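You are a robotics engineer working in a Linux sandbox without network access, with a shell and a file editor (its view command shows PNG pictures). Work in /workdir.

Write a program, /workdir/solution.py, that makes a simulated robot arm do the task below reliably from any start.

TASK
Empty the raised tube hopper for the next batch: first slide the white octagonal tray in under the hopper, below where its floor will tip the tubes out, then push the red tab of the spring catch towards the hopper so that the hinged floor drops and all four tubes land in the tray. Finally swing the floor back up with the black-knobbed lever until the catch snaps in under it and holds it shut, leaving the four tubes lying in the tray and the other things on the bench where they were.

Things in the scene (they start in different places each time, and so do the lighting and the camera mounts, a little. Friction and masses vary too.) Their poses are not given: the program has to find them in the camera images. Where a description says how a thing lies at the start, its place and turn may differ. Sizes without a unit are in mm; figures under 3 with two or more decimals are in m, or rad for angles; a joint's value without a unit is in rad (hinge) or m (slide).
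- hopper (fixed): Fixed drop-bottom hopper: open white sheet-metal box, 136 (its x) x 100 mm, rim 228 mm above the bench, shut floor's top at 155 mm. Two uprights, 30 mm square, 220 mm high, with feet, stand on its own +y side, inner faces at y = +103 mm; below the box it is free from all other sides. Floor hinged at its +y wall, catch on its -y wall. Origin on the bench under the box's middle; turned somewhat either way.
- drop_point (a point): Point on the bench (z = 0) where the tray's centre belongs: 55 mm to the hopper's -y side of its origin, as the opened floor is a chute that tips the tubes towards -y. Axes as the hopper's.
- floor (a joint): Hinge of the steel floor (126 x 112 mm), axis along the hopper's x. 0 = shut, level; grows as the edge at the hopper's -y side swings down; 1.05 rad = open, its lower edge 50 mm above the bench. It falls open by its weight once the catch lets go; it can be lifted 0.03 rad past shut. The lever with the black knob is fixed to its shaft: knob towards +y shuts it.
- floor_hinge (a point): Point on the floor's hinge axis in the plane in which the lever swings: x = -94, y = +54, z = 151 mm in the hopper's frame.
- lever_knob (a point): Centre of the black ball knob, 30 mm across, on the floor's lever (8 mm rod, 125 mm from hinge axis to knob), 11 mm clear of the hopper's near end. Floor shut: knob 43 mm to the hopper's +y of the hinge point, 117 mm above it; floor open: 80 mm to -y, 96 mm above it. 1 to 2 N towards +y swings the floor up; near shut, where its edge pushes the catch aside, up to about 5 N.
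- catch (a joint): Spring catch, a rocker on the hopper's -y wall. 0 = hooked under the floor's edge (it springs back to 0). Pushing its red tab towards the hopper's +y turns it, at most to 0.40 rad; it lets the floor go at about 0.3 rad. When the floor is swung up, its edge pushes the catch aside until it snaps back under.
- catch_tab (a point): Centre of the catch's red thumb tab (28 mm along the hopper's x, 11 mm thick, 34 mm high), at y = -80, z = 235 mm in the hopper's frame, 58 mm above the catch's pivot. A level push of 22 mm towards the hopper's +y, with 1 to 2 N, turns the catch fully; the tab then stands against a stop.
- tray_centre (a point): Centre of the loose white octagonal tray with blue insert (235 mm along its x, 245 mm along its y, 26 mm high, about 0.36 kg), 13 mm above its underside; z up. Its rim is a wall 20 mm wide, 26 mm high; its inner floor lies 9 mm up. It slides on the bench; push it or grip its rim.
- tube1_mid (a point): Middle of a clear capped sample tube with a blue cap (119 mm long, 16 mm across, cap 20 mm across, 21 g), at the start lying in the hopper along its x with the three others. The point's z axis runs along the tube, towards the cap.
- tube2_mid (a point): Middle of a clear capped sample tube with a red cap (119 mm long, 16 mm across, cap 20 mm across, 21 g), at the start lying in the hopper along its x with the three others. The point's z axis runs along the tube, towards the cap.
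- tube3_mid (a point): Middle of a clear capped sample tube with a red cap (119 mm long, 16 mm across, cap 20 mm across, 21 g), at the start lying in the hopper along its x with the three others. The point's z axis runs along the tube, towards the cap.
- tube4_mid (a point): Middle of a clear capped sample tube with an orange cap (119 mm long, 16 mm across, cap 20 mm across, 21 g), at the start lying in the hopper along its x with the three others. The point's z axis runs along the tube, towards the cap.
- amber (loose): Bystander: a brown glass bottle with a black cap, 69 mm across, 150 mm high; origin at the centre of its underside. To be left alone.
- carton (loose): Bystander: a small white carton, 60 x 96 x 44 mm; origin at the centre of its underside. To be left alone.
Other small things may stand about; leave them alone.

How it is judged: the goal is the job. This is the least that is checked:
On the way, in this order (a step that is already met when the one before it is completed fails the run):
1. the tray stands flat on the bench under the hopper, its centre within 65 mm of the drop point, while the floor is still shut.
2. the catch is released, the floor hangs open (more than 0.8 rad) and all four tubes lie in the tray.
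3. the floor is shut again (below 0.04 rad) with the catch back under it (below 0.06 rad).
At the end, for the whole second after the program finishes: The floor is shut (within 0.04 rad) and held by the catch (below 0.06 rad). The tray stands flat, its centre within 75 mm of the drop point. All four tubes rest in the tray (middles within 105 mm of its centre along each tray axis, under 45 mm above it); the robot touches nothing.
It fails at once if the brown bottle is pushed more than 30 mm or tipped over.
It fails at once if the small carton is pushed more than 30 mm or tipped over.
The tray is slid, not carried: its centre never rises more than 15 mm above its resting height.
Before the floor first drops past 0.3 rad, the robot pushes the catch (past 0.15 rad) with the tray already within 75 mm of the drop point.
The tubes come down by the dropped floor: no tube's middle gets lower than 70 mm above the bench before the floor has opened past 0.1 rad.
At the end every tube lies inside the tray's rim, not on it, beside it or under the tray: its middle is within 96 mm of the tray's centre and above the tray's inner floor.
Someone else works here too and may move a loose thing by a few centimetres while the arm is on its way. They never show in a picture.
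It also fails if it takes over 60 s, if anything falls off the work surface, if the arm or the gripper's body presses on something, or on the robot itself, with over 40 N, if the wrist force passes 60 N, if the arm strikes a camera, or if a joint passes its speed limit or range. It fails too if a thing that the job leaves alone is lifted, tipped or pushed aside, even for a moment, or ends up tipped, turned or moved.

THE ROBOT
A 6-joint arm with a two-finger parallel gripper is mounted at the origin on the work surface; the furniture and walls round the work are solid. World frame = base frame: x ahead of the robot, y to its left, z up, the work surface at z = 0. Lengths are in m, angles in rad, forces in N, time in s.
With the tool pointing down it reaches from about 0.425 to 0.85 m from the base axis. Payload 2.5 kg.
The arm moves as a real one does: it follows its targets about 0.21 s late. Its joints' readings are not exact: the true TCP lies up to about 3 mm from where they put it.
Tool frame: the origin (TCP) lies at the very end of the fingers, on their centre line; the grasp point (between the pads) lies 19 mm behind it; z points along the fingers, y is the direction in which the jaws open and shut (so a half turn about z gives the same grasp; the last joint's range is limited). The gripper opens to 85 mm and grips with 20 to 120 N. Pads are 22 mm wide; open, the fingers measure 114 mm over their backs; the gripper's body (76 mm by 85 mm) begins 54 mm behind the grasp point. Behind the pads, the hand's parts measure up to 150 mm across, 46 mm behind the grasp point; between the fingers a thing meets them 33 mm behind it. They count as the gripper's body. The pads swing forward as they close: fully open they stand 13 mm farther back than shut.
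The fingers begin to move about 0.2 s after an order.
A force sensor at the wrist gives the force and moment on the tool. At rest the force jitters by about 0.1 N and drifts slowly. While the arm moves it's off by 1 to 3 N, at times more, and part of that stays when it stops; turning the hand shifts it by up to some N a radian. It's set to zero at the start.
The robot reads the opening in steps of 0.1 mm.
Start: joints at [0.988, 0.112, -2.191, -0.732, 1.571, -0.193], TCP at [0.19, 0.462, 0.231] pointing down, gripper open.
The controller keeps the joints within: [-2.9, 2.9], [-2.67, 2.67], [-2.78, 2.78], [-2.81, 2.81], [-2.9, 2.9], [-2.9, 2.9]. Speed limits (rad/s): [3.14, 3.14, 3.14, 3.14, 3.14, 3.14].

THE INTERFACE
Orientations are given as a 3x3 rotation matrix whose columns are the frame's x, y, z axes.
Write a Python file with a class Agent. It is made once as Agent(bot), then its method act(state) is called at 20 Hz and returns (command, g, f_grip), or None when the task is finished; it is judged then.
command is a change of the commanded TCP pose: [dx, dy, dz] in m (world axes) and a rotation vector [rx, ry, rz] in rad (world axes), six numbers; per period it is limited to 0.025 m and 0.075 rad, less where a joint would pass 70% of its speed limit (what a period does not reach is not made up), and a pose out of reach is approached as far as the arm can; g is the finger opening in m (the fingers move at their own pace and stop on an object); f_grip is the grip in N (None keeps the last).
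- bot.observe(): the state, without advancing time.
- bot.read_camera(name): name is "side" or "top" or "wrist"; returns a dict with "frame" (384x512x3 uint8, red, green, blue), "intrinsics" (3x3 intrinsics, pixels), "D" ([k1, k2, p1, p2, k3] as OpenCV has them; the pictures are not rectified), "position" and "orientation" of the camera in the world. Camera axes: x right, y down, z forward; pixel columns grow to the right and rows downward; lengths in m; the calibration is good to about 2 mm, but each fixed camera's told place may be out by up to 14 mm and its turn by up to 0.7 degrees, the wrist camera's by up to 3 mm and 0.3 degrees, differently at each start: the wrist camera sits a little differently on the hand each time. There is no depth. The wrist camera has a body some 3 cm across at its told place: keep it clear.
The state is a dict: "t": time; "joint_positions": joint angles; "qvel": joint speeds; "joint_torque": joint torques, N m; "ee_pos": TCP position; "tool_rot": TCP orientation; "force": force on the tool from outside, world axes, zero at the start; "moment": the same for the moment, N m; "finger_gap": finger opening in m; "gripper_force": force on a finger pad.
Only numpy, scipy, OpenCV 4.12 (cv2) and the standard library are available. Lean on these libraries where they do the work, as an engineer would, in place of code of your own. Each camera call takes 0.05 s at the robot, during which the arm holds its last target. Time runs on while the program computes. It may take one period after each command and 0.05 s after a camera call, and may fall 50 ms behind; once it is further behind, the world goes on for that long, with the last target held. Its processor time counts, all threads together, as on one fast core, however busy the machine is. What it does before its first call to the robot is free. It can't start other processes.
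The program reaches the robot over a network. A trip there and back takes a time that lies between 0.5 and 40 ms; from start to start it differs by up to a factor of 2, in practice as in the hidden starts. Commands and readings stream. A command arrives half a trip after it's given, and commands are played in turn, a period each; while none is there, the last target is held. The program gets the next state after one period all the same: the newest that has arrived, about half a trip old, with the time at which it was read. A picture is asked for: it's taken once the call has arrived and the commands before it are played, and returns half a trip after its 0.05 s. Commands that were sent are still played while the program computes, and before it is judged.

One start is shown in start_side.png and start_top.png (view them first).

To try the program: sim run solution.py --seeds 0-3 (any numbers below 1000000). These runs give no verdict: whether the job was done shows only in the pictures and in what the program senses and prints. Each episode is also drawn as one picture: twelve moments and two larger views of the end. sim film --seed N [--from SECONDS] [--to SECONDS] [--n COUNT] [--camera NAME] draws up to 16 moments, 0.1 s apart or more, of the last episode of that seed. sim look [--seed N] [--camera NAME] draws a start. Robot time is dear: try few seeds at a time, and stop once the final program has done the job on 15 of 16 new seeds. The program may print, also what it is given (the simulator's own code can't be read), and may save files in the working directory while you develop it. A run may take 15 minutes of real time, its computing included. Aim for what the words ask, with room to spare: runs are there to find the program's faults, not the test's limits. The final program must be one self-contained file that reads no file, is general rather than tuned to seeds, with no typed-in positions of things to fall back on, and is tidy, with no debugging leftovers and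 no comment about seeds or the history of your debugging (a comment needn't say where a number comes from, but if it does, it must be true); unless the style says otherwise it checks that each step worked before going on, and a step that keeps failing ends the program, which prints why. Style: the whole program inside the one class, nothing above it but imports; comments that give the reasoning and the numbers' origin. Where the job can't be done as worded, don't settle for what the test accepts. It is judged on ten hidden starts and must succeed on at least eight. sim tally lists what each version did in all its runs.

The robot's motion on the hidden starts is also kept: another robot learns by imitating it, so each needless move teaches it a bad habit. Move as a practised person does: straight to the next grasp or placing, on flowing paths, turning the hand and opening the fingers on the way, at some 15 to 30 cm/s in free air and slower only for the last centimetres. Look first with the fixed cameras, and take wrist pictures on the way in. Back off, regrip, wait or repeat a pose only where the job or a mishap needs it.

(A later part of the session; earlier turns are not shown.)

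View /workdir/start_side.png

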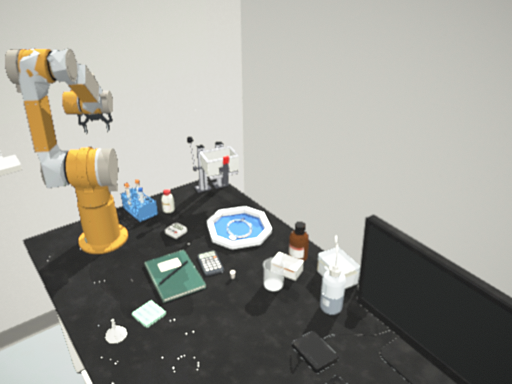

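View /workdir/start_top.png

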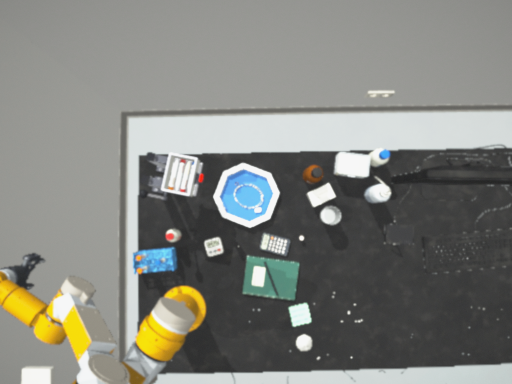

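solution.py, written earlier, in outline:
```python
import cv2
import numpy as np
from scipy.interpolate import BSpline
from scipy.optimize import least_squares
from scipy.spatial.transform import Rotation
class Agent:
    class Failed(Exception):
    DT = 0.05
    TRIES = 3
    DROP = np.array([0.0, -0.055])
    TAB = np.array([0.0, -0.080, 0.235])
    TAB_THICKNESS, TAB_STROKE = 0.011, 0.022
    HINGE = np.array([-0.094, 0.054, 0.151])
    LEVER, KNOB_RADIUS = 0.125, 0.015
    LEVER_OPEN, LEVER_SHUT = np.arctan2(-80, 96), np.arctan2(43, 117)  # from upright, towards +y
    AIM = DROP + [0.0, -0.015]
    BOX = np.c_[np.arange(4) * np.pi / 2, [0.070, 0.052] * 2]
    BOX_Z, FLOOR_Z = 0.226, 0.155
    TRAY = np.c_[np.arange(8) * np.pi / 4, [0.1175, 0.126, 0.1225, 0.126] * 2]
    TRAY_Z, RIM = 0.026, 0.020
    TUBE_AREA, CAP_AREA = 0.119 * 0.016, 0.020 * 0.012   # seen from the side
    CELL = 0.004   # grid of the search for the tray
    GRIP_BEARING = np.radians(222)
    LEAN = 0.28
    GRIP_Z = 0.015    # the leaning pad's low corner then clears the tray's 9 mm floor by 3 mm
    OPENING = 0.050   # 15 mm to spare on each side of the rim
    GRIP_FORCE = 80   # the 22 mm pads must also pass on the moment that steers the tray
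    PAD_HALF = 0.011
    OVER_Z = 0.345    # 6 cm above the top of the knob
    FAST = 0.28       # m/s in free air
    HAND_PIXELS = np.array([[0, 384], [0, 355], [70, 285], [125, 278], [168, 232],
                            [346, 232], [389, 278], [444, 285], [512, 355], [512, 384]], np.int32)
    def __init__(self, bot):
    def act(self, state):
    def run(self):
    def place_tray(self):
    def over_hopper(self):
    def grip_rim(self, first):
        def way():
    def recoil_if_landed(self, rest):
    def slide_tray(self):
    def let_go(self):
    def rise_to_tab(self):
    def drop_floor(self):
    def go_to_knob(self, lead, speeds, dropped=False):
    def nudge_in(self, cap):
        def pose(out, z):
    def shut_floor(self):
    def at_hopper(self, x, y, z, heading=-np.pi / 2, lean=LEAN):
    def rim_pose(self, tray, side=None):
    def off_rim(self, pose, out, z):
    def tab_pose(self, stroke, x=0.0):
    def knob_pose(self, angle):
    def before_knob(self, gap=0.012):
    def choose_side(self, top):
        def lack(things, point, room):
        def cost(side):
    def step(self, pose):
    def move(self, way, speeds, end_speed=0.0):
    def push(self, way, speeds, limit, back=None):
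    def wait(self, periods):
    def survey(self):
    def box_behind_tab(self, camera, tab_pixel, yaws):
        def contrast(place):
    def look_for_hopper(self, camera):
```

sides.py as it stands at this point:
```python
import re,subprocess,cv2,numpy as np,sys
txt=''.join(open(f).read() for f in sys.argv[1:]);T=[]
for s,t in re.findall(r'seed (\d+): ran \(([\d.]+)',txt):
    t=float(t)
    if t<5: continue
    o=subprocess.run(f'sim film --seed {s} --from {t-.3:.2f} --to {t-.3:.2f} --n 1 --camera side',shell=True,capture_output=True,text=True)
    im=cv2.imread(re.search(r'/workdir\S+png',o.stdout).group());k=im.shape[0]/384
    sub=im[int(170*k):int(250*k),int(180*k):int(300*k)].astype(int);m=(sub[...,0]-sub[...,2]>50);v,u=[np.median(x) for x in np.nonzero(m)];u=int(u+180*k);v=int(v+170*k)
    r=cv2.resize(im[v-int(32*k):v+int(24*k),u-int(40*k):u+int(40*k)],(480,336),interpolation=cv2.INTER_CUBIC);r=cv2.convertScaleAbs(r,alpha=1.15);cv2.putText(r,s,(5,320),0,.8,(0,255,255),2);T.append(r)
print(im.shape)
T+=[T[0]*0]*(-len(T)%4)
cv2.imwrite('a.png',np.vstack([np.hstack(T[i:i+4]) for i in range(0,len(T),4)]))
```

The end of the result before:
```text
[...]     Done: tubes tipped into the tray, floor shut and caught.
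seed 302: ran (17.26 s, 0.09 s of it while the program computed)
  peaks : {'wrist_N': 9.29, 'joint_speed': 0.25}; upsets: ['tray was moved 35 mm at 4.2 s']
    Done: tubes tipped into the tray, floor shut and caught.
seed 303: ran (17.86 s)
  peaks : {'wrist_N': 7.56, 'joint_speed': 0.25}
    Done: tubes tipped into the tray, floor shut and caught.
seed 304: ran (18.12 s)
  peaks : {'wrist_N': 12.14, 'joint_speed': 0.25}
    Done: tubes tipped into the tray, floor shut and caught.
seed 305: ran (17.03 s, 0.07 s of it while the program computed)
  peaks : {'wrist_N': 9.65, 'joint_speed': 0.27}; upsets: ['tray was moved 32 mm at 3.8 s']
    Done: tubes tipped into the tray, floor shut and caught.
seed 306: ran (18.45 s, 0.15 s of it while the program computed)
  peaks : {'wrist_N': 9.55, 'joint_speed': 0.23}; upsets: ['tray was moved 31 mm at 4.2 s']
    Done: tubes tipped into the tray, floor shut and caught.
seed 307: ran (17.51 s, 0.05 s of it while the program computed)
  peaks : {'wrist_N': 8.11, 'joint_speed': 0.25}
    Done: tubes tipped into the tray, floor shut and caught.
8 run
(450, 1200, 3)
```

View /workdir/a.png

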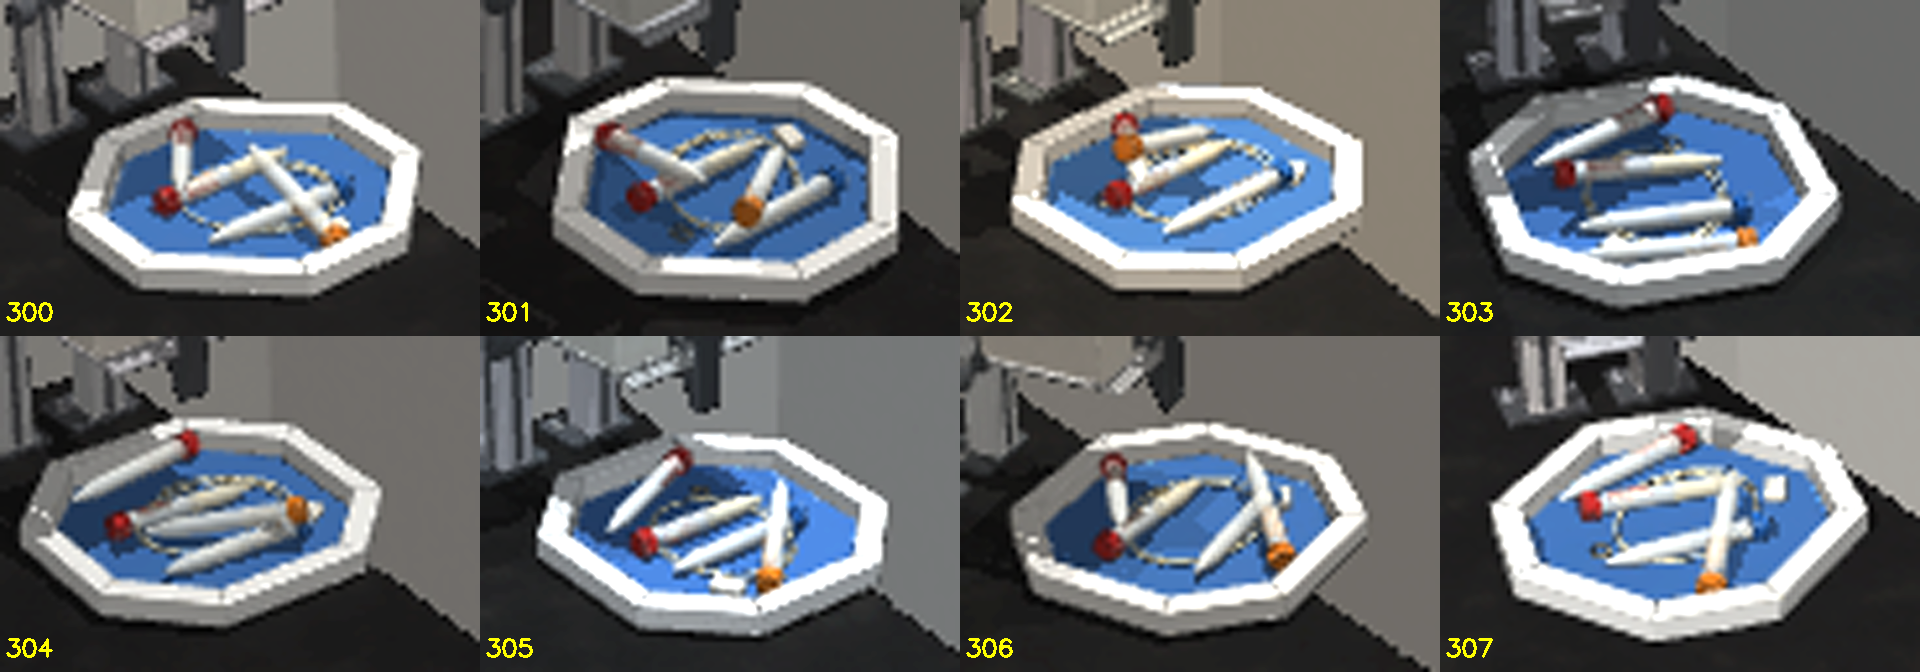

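```bash
cd /workdir; sim run solution.py --seeds 308-315 > f3.txt; grep -v drawn f3.txt | grep -v printed | sed 's/(forces smoothed.*limit)//'; python3 sides.py f3.txt; python3 - <<'E'
import re,cv2,numpy as np,subprocess
txt=open('f2.txt').read()+open('f3.txt').read();T=[]
for s,p in re.findall(r'seed (\d+) drawn, picture: (\S+)',txt):
    e=cv2.imread(p)[675:,600:]
    o=subprocess.run(f'sim film --seed {s} --from 0 --to 0 --n 1 --camera top',shell=True,capture_output=True,text=True)
    b=cv2.imread(re.search(r'/workdir\S+png',o.stdout).group())[:,:600]
    m=cv2.cvtColor(e,cv2.COLOR_BGR2GRAY);n=cv2.cvtColor(b,cv2.COLOR_BGR2GRAY)
    r=cv2.resize(np.dstack([n,m,m])[140:340,140:470],None,fx=1.5,fy=1.5);cv2.putText(r,s,(5,290),0,.7,(0,255,255),2);T.append(r)
T+=[T[0]*0]*(-len(T)%4)
cv2.imwrite('b.png',np.vstack([np.hstack(T[i:i+4]) for i in range(0,len(T),4)]))
E
```

View /workdir/a.png

View /workdir/b.png

```text
seed 308: ran (18.81 s, 0.33 s of it while the program computed)
  peaks : {'wrist_N': 18.34, 'joint_speed': 0.25}; upsets: ['tray was moved 21 mm at 4.7 s']
    Done: tubes tipped into the tray, floor shut and caught.
seed 309: ran (17.2 s, 0.12 s of it while the program computed)
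  peaks : {'wrist_N': 10.18, 'joint_speed': 0.24}
    Done: tubes tipped into the tray, floor shut and caught.
seed 310: ran (18.1 s, 0.38 s of it while the program computed)
  peaks : {'wrist_N': 7.94, 'joint_speed': 0.26}
    Done: tubes tipped into the tray, floor shut and caught.
seed 311: ran (16.95 s, 0.13 s of it while the program computed)
  peaks : {'wrist_N': 11.18, 'joint_speed': 0.25}
    Done: tubes tipped into the tray, floor shut and caught.
seed 312: ran (17.52 s)
  peaks : {'wrist_N': 9.27, 'joint_speed': 0.26}; upsets: ['tray was moved 31 mm at 5.0 s']
    Done: tubes tipped into the tray, floor shut and caught.
seed 313: ran (17.02 s)
  peaks : {'wrist_N': 7.72, 'joint_speed': 0.24}; upsets: ['tray was moved 16 mm at 3.9 s']
    Done: tubes tipped into the tray, floor shut and caught.
seed 314: ran (22.51 s)
  peaks : {'wrist_N': 10.12, 'joint_speed': 0.45}; upsets: ['tray was moved 18 mm at 4.8 s']
    Done: tubes tipped into the tray, floor shut and caught.
seed 315: ran (17.0 s)
  peaks : {'wrist_N': 6.09, 'joint_speed': 0.24}
    Done: tubes tipped into the tray, floor shut and caught.
8 run
(450, 1200, 3)
```

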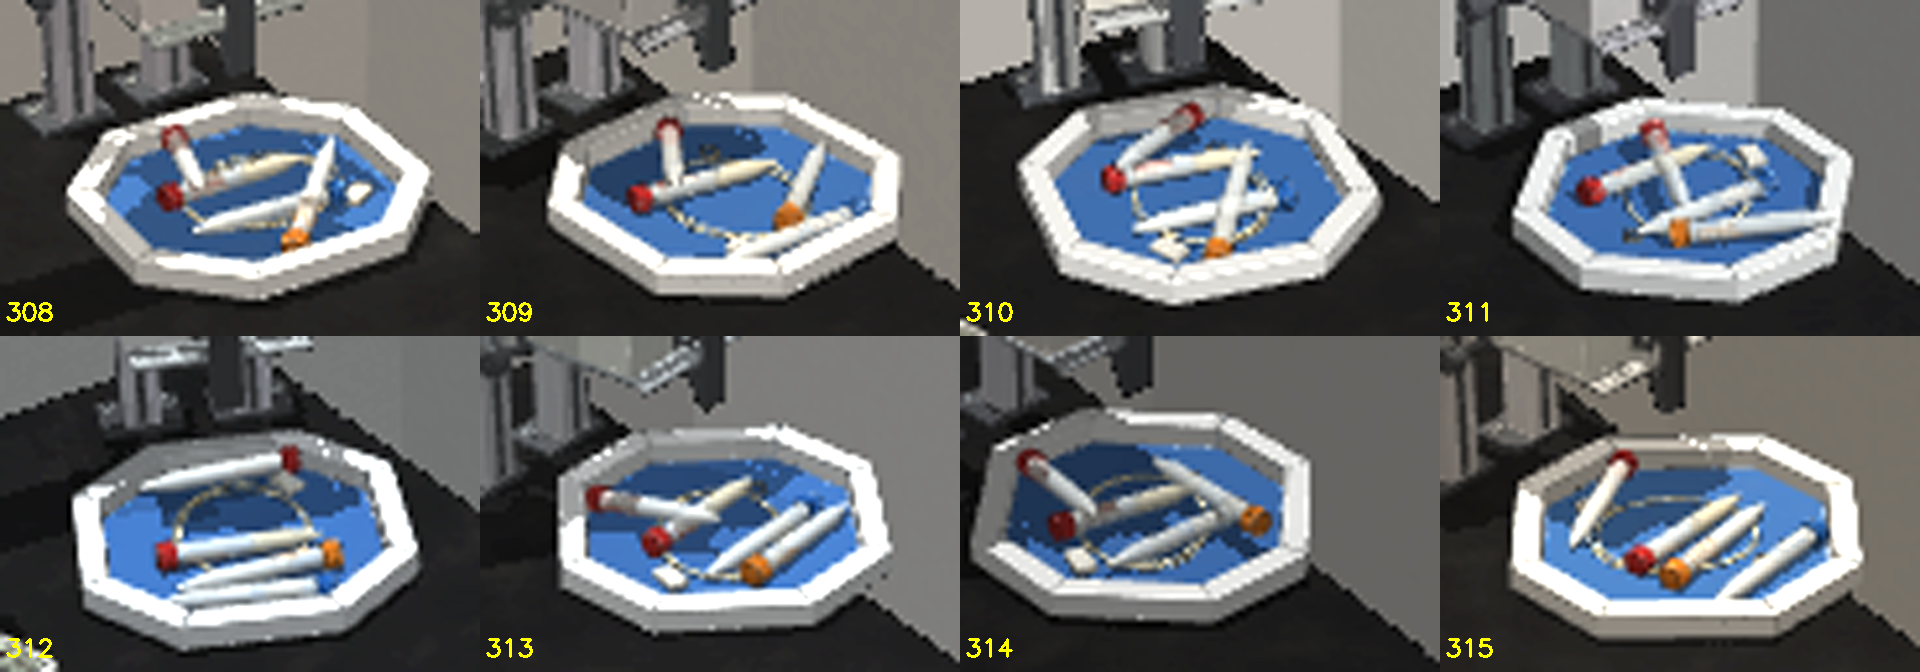

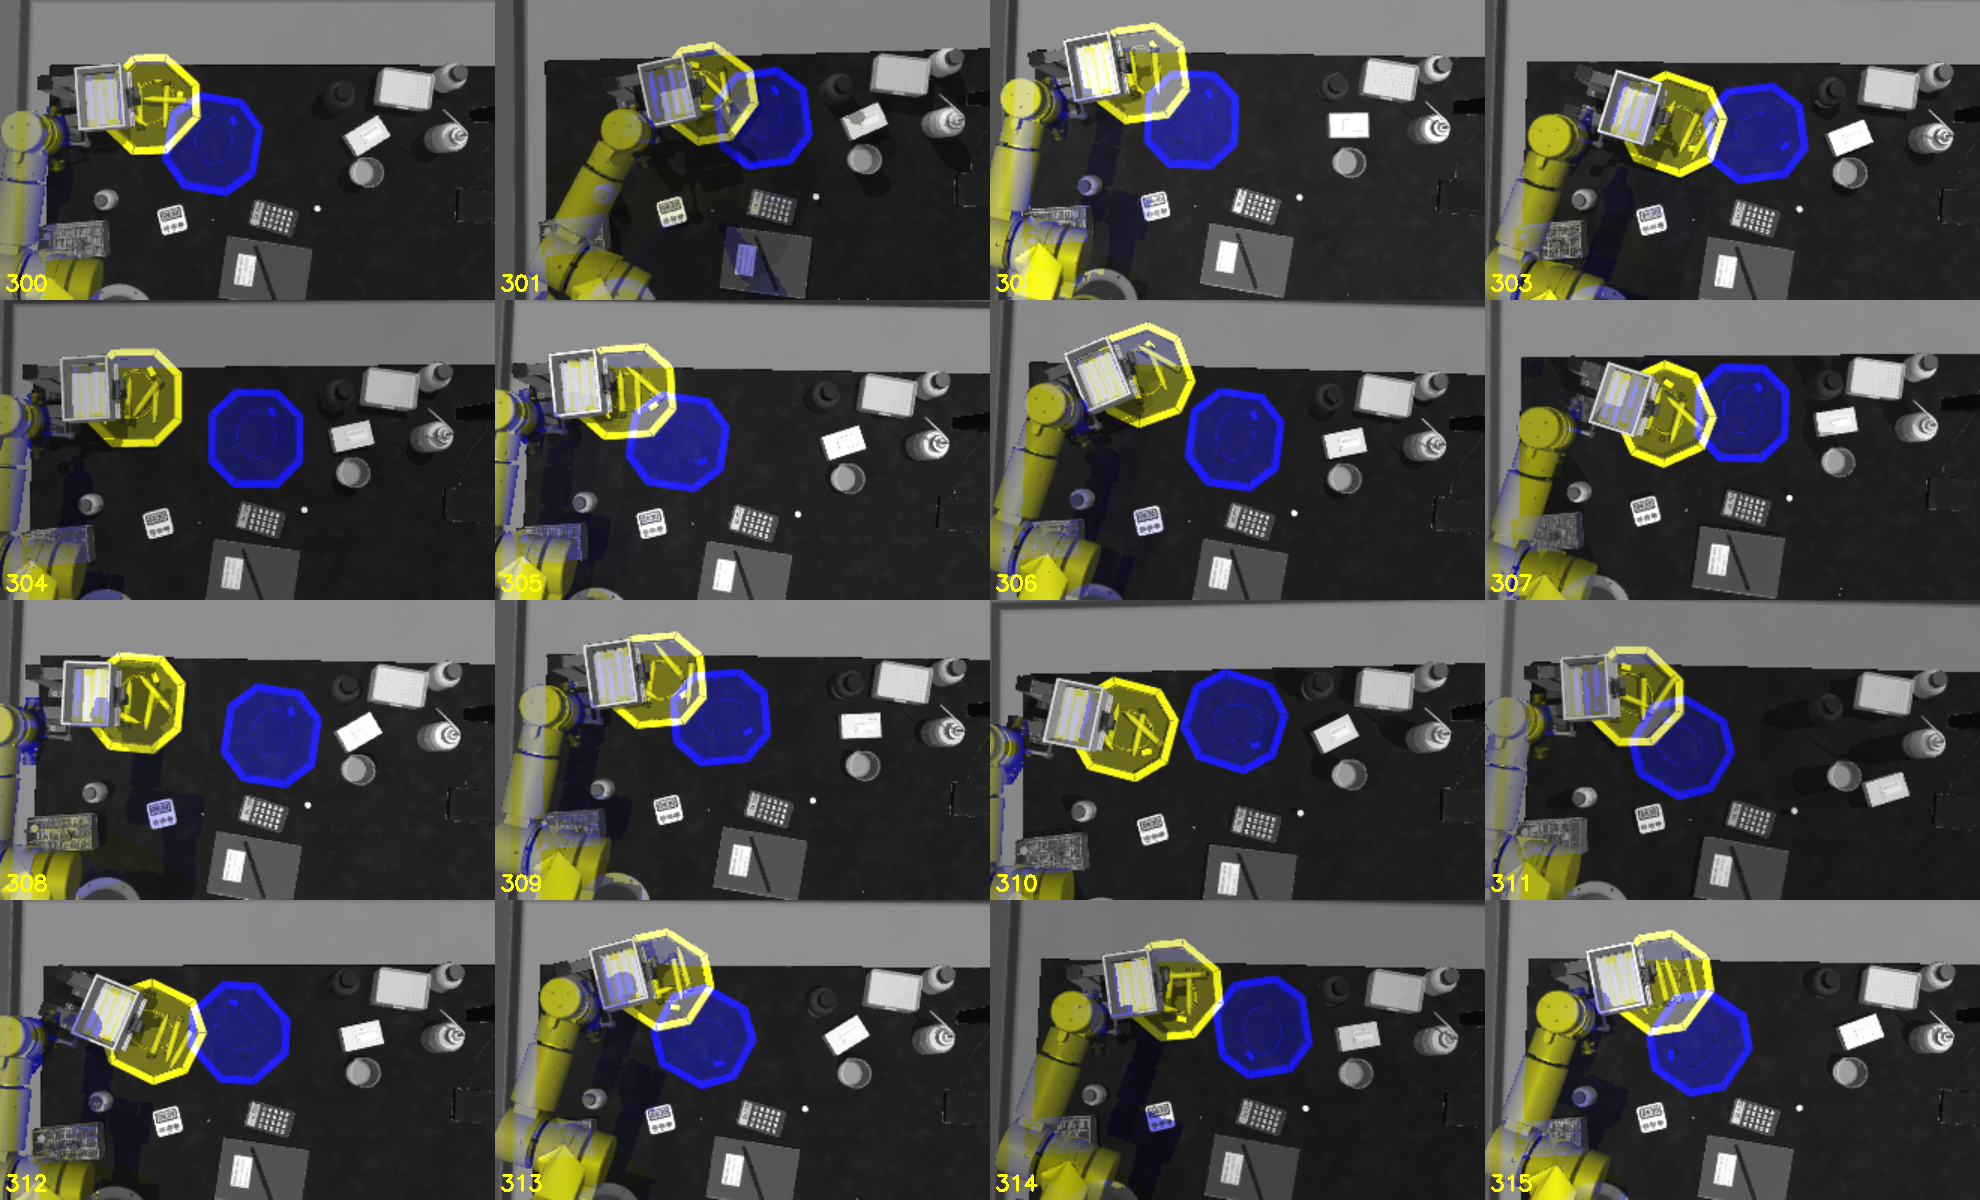

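```bash
cd /workdir; python3 - <<'E'
import re,cv2,numpy as np,subprocess
def film(s,t,cam):
    o=subprocess.run(f'sim film --seed {s} --from {t} --to {t} --n 1 --camera {cam}',shell=True,capture_output=True,text=True)
    return cv2.imread(re.search(r'/workdir\S+png',o.stdout).group())[:,:600]
z=lambda a:cv2.resize(a[140:260,160:320],(600,450),interpolation=cv2.INTER_CUBIC)
cv2.imwrite('a.png',np.vstack([np.hstack([z(film(306,18.2,'top')),film(306,13.2,'wrist'),z(film(313,16.8,'top'))]),np.hstack([film(311,12.0,'wrist'),film(314,12.4,'wrist'),film(314,17.2,'wrist')])]))
E
sim tally | tail -15
```

View /workdir/a.png

```text
version 1, cap.py: 15 runs, on seeds 0-13,215; peak wrist force 0 N, highest fall 0 mm, largest shift of a thing to be left alone 1 mm
version 2, ex.py: 1 runs, on seeds 0; peak wrist force 1 N, highest fall 0 mm, largest shift of a thing to be left alone 1 mm
version 3, dev.py: 1 runs, on seeds 0; peak wrist force 11 N, highest fall 83 mm, largest shift of a thing to be left alone 1 mm
version 4, dev.py: 4 runs, on seeds 8-11; peak wrist force 13 N, highest fall 94 mm, largest shift of a thing to be left alone 1 mm
version 5, dev.py: 6 runs, on seeds 12-17; peak wrist force 11 N, highest fall 97 mm, largest shift of a thing to be left alone 1 mm
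version 6, fault.py: 1 runs, on seeds 20; peak wrist force 58 N, highest fall 87 mm, largest shift of a thing to be left alone 0 mm
version 7, fault.py: 1 runs, on seeds 20; peak wrist force 19 N, highest fall 0 mm, largest shift of a thing to be left alone 0 mm
version 8, solution.py: 8 runs, on seeds 100-107; peak wrist force 23 N, highest fall 98 mm, largest shift of a thing to be left alone 1 mm
version 9, dev.py: 1 runs, on seeds 106; peak wrist force 23 N, highest fall 80 mm, largest shift of a thing to be left alone 0 mm
version 10, solution.py: 16 runs, on seeds 200-215; peak wrist force 17 N, highest fall 101 mm, largest shift of a thing to be left alone 1 mm
version 11, fault.py: 4 runs, on seeds 205,207,210,214; peak wrist force 12 N, highest fall 100 mm, largest shift of a thing to be left alone 0 mm
version 12, solution.py as it stands: 16 runs, on seeds 300-315; peak wrist force 18 N, highest fall 102 mm, largest shift of a thing to be left alone 1 mm
```

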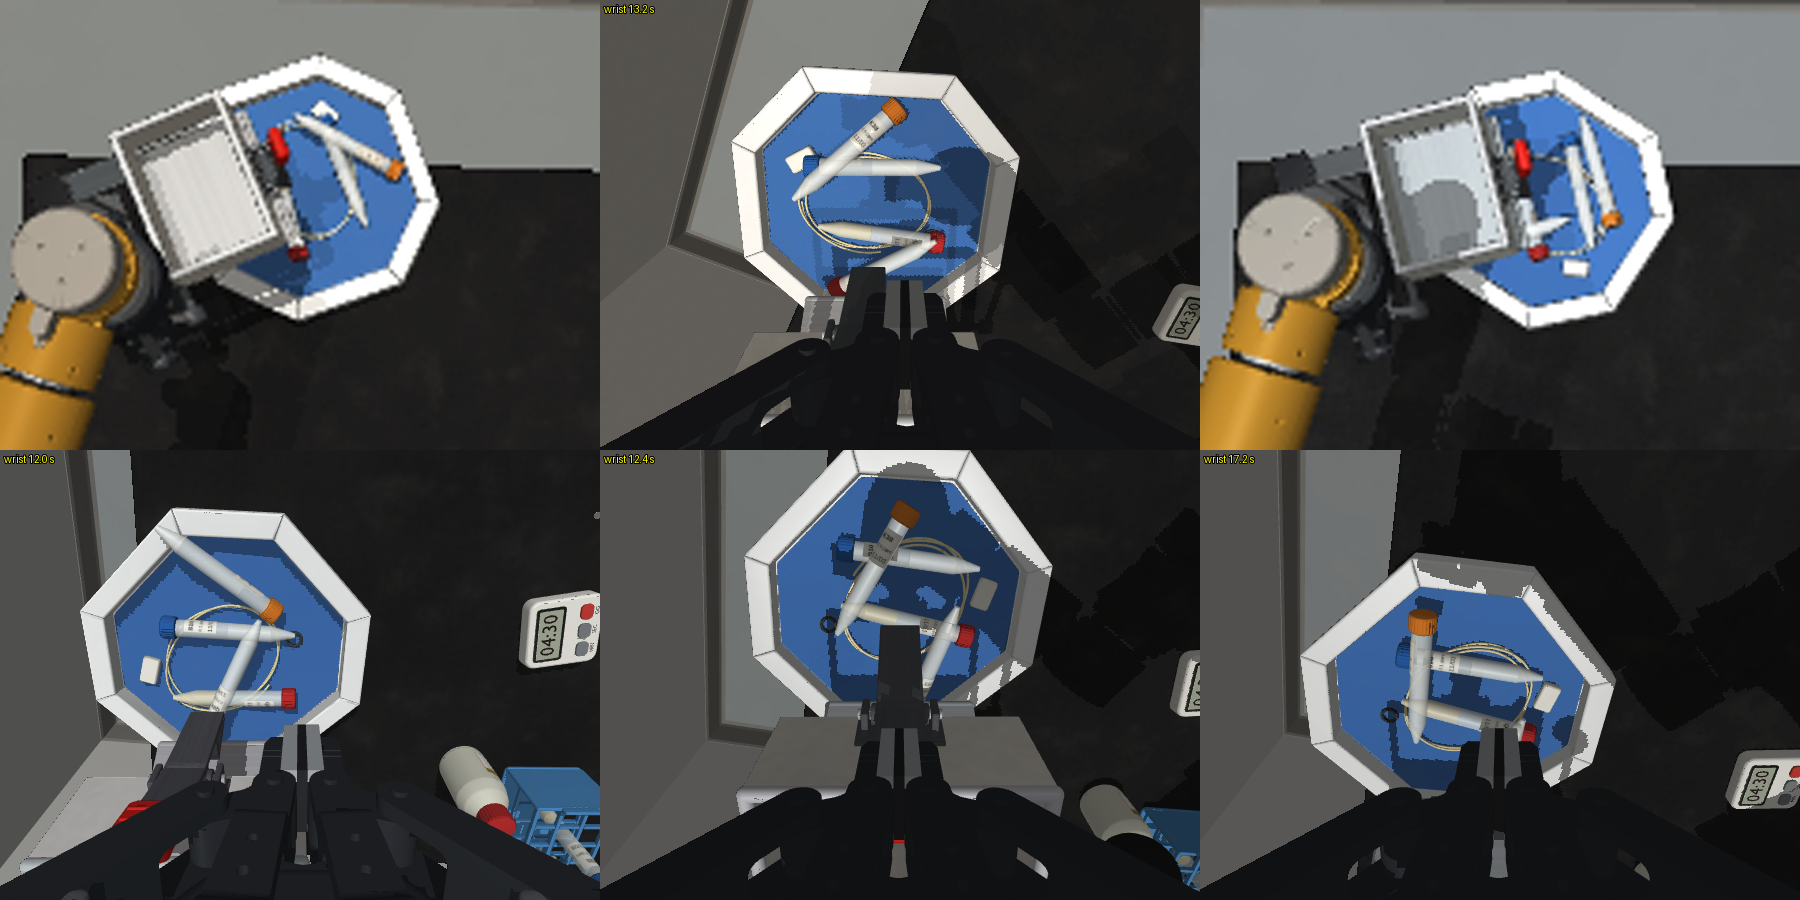

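```bash
cd /workdir; python3 - <<'E'
import numpy as np,pickle,glob
from solution import Agent
class B:
    def read_camera(s,n):return s.o
a=Agent(B());O=[pickle.load(open(f'd/c{k}.pkl','rb'))['top'] for k in range(15)]+[pickle.load(open(f,'rb'))[1][0] for f in sorted(glob.glob('d/r*.pkl'))]
R=[]
for o in O:
    a.bot.o=o;a.survey();t=a.photo('top');xs=np.arange(.5,.72,.001);E=[]
    ys=np.r_[np.arange(-.48,-.15,.01)]
    for y in ys:
        v=a.sample(t,np.c_[xs,xs*0+y],0.);d=np.nonzero(v<110)[0]
        E.append(xs[d.max()] if len(d) else 0)
    e=np.percentile(E,75);R.append((round((e-a.to_world(a.hopper,a.AIM)[0])*1e3),round((e-a.to_world(a.hopper,a.DROP)[0])*1e3),round(np.degrees(a.hopper[2]))))
print(sorted(R))
E
sim film --seed 314 --from 12.8 --to 16.8 --n 8 --camera wrist
```

```text
[(22, 27, 21), (22, 29, 27), (48, 52, 15), (50, 54, 12), (54, 58, 15), (56, 61, 21), (56, 61, 21), (57, 62, 21), (57, 62, 21), (63, 66, 9), (63, 66, 9), (66, 67, 3), (68, 72, 15), (76, 79, 12), (81, 84, 15), (88, 89, 3), (97, 99, 6), (99, 99, -3), (99, 99, -3), (99, 99, 0), (100, 102, 6), (100, 102, 9), (103, 104, 3), (117, 116, -3), (118, 117, -3), (125, 123, -9), (126, 124, -9), (134, 130, -12), (135, 131, -12), (142, 139, -15), (178, 173, -21), (179, 173, -21)]
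picture: /workdir/pics/part_81_314.png
```

View /workdir/pics/part_81_314.png

```bash
cd /workdir; md5sum solution.py; sed -n 18,60p solution.py; sed -n '/def knob_pose/,/def step/p' solution.py; awk 'length>115' solution.py; grep -n "seed\|debug\|open(" solution.py; wc -l solution.py
```

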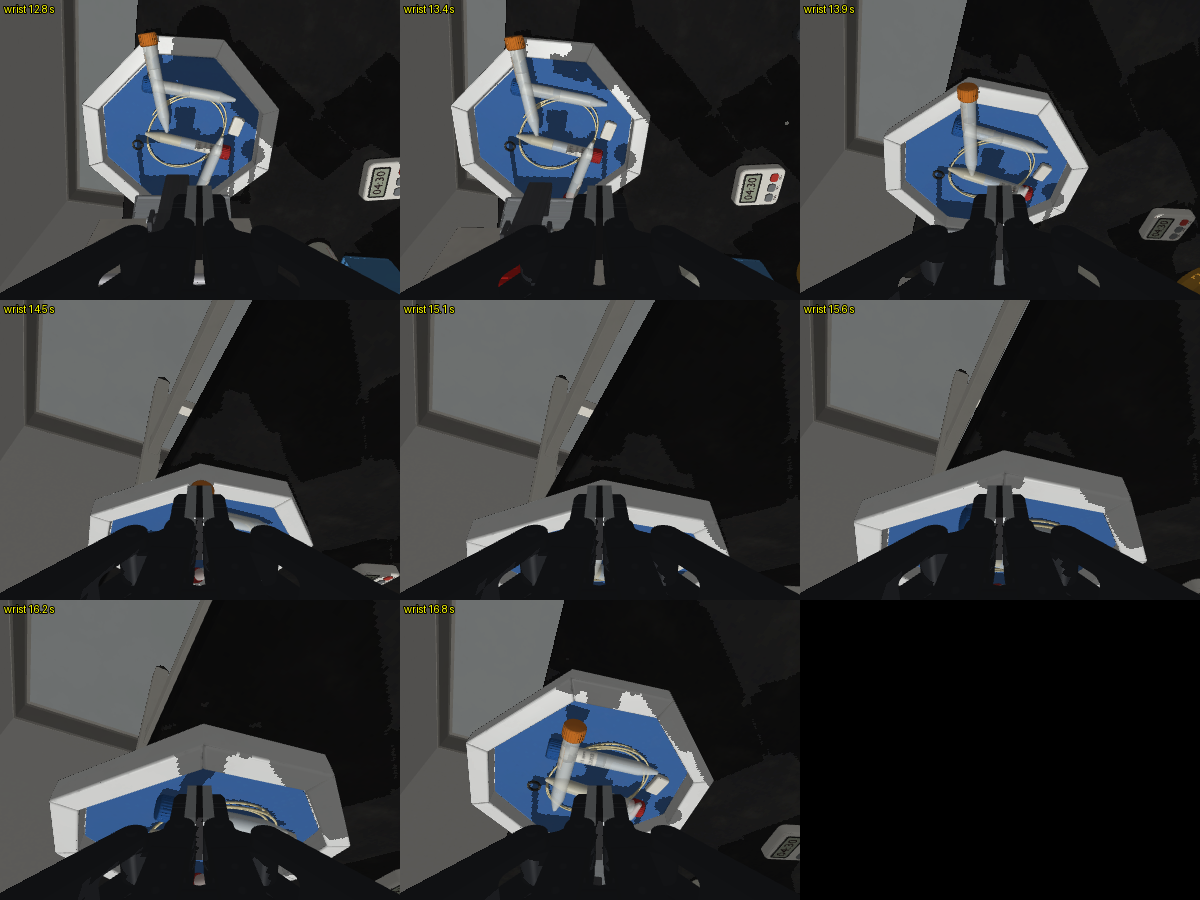

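```text
8aacc96c63c7930e7da163768e08b1ac  solution.py

    DT = 0.05
    TRIES = 3

    # Hopper, in its own frame, from the task's description.
    DROP = np.array([0.0, -0.055])
    TAB = np.array([0.0, -0.080, 0.235])
    TAB_THICKNESS, TAB_STROKE = 0.011, 0.022
    HINGE = np.array([-0.094, 0.054, 0.151])
    LEVER, KNOB_RADIUS = 0.125, 0.015
    LEVER_OPEN, LEVER_SHUT = np.arctan2(-80, 96), np.arctan2(43, 117)  # from upright, towards +y
    # The last tube down the chute skips over the others towards -y, while those that roll back
    # are held by the rim; so the tray is given 15 mm more room on the -y side.
    AIM = DROP + [0.0, -0.015]
    # Outlines as (bearing of the outward normal, distance from the centre) of each side.
    # The bead round the 136 x 100 mm box measures 140 x 104 mm in the wrist pictures.
    BOX = np.c_[np.arange(4) * np.pi / 2, [0.070, 0.052] * 2]
    BOX_Z, FLOOR_Z = 0.226, 0.155
    # The tray is 235 x 245 mm; its cut corners measure 126 mm from the centre in the pictures.
    TRAY = np.c_[np.arange(8) * np.pi / 4, [0.1175, 0.126, 0.1225, 0.126] * 2]
    TRAY_Z, RIM = 0.026, 0.020
    TUBE_AREA, CAP_AREA = 0.119 * 0.016, 0.020 * 0.012   # seen from the side
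    CELL = 0.004   # grid of the search for the tray

    # The wrist link runs from 23 cm above the fingertips towards the base, at about the height
    # of the hopper's rim while the tray is held. Ending the slide with the hand on the tray's
    # -x, -y diagonal, and leaning outwards, keeps the link's axis 7 cm or more from the box.
    GRIP_BEARING = np.radians(222)
    LEAN = 0.28
    GRIP_Z = 0.015    # the leaning pad's low corner then clears the tray's 9 mm floor by 3 mm
    OPENING = 0.050   # 15 mm to spare on each side of the rim
    GRIP_FORCE = 80   # the 22 mm pads must also pass on the moment that steers the tray
    PAD_HALF = 0.011
    OVER_Z = 0.345    # 6 cm above the top of the knob
    FAST = 0.28       # m/s in free air
    # The part of the wrist picture that the hand may fill, shut or opened for the rim.
    HAND_PIXELS = np.array([[0, 384], [0, 355], [70, 285], [125, 278], [168, 232],
                            [346, 232], [389, 278], [444, 285], [512, 355], [512, 384]], np.int32)

    def __init__(self, bot):
        cv2.setNumThreads(1)   # all threads' time counts
        self.bot = bot
        self.job = self.run()
    def knob_pose(self, angle):
        """The pose with the fingers' edges against the knob when the lever stands at `angle`."""
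        # Leaning less as the lever rises keeps the push close to the knob's own way, so that
        # the pads' friction cannot jam it.
        lean = np.interp(angle, [self.LEVER_OPEN, self.LEVER_SHUT], [self.LEAN, 0.0])
        knob = self.HINGE[1:] + self.LEVER * np.array([np.sin(angle), np.cos(angle)])
        facing, along = self.unit(lean), self.unit(lean - np.pi / 2)
        tip = knob - (self.KNOB_RADIUS + self.PAD_HALF) * facing + 0.013 * along
        return self.at_hopper(self.HINGE[0], *tip, lean=lean)

    def before_knob(self, gap=0.012):
        """The pose a gap short of the knob when the floor hangs open."""
        pose = self.knob_pose(self.LEVER_OPEN)
        pose[:2] -= gap * self.unit(self.hopper[2] + np.pi / 2)
        return pose

    def choose_side(self, top):
        """The tray's side that needs little turning and leaves room for the hand."""
        offsets = self.grid(60, 0.005)
        view = self.sample(top, offsets + self.tray[:2], self.TRAY_Z, "frame")
        outside = np.linalg.norm(offsets, axis=2) > 0.145
        r, g, b = np.moveaxis(view, 2, 0)
        # Most of the view is the dark bench. Of what stands on it, the brown bottle alone is
        # high enough to meet the knuckles or the wrist camera.
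        clutter = offsets[outside & (view.max(2) > np.nanpercentile(g, 25) + 50)]
        bottle = offsets[outside & (r - g > 20) & (g - b > 8) & (r < 180)]

        def lack(things, point, room):
            return room - np.linalg.norm(things + self.tray[:2] - point, axis=1).min(initial=room)

        def cost(side):
            pose = self.rim_pose(self.tray, side)
            bearing = pose[3] - np.pi / 2
            finger = pose[:2] + 0.035 * self.unit(bearing)
            knuckle = pose[:2] + 0.07 * self.unit(bearing) + 0.02 * self.unit(pose[3])
            camera = pose[:2] + 0.11 * self.unit(pose[3])
            cramped = lack(clutter, finger, 0.04) + lack(bottle, knuckle, 0.07) + lack(bottle, camera, 0.07)
            # Turning the tray by a radian is as bad as 25 mm too little room.
            return abs(self.wrap(bearing - self.hopper[2] - self.GRIP_BEARING)) + 40 * cramped

        # Only on the sides to the arm's right does the hand lean away from the base.
        right = np.arctan2(self.tray[1], self.tray[0]) - np.radians(110)
        sides = np.flatnonzero(np.abs(self.wrap(self.tray[2] + self.TRAY[:, 0] - right)) < np.radians(45))
        return min(sides, key=cost)

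    # ------------------------------------------------------------------ motion

    def step(self, pose):
                way = [self.off_rim(self.pose, 0.012, max(0.04, self.pose[2])), self.off_rim(self.pose, 0.06, 0.17)]
        return (flat * (1 + r2 * (k1 + r2 * (k2 + r2 * k3))) * lens.diagonal()[:2] + lens[:2, 2]).astype(np.float32)
655 solution.py
```

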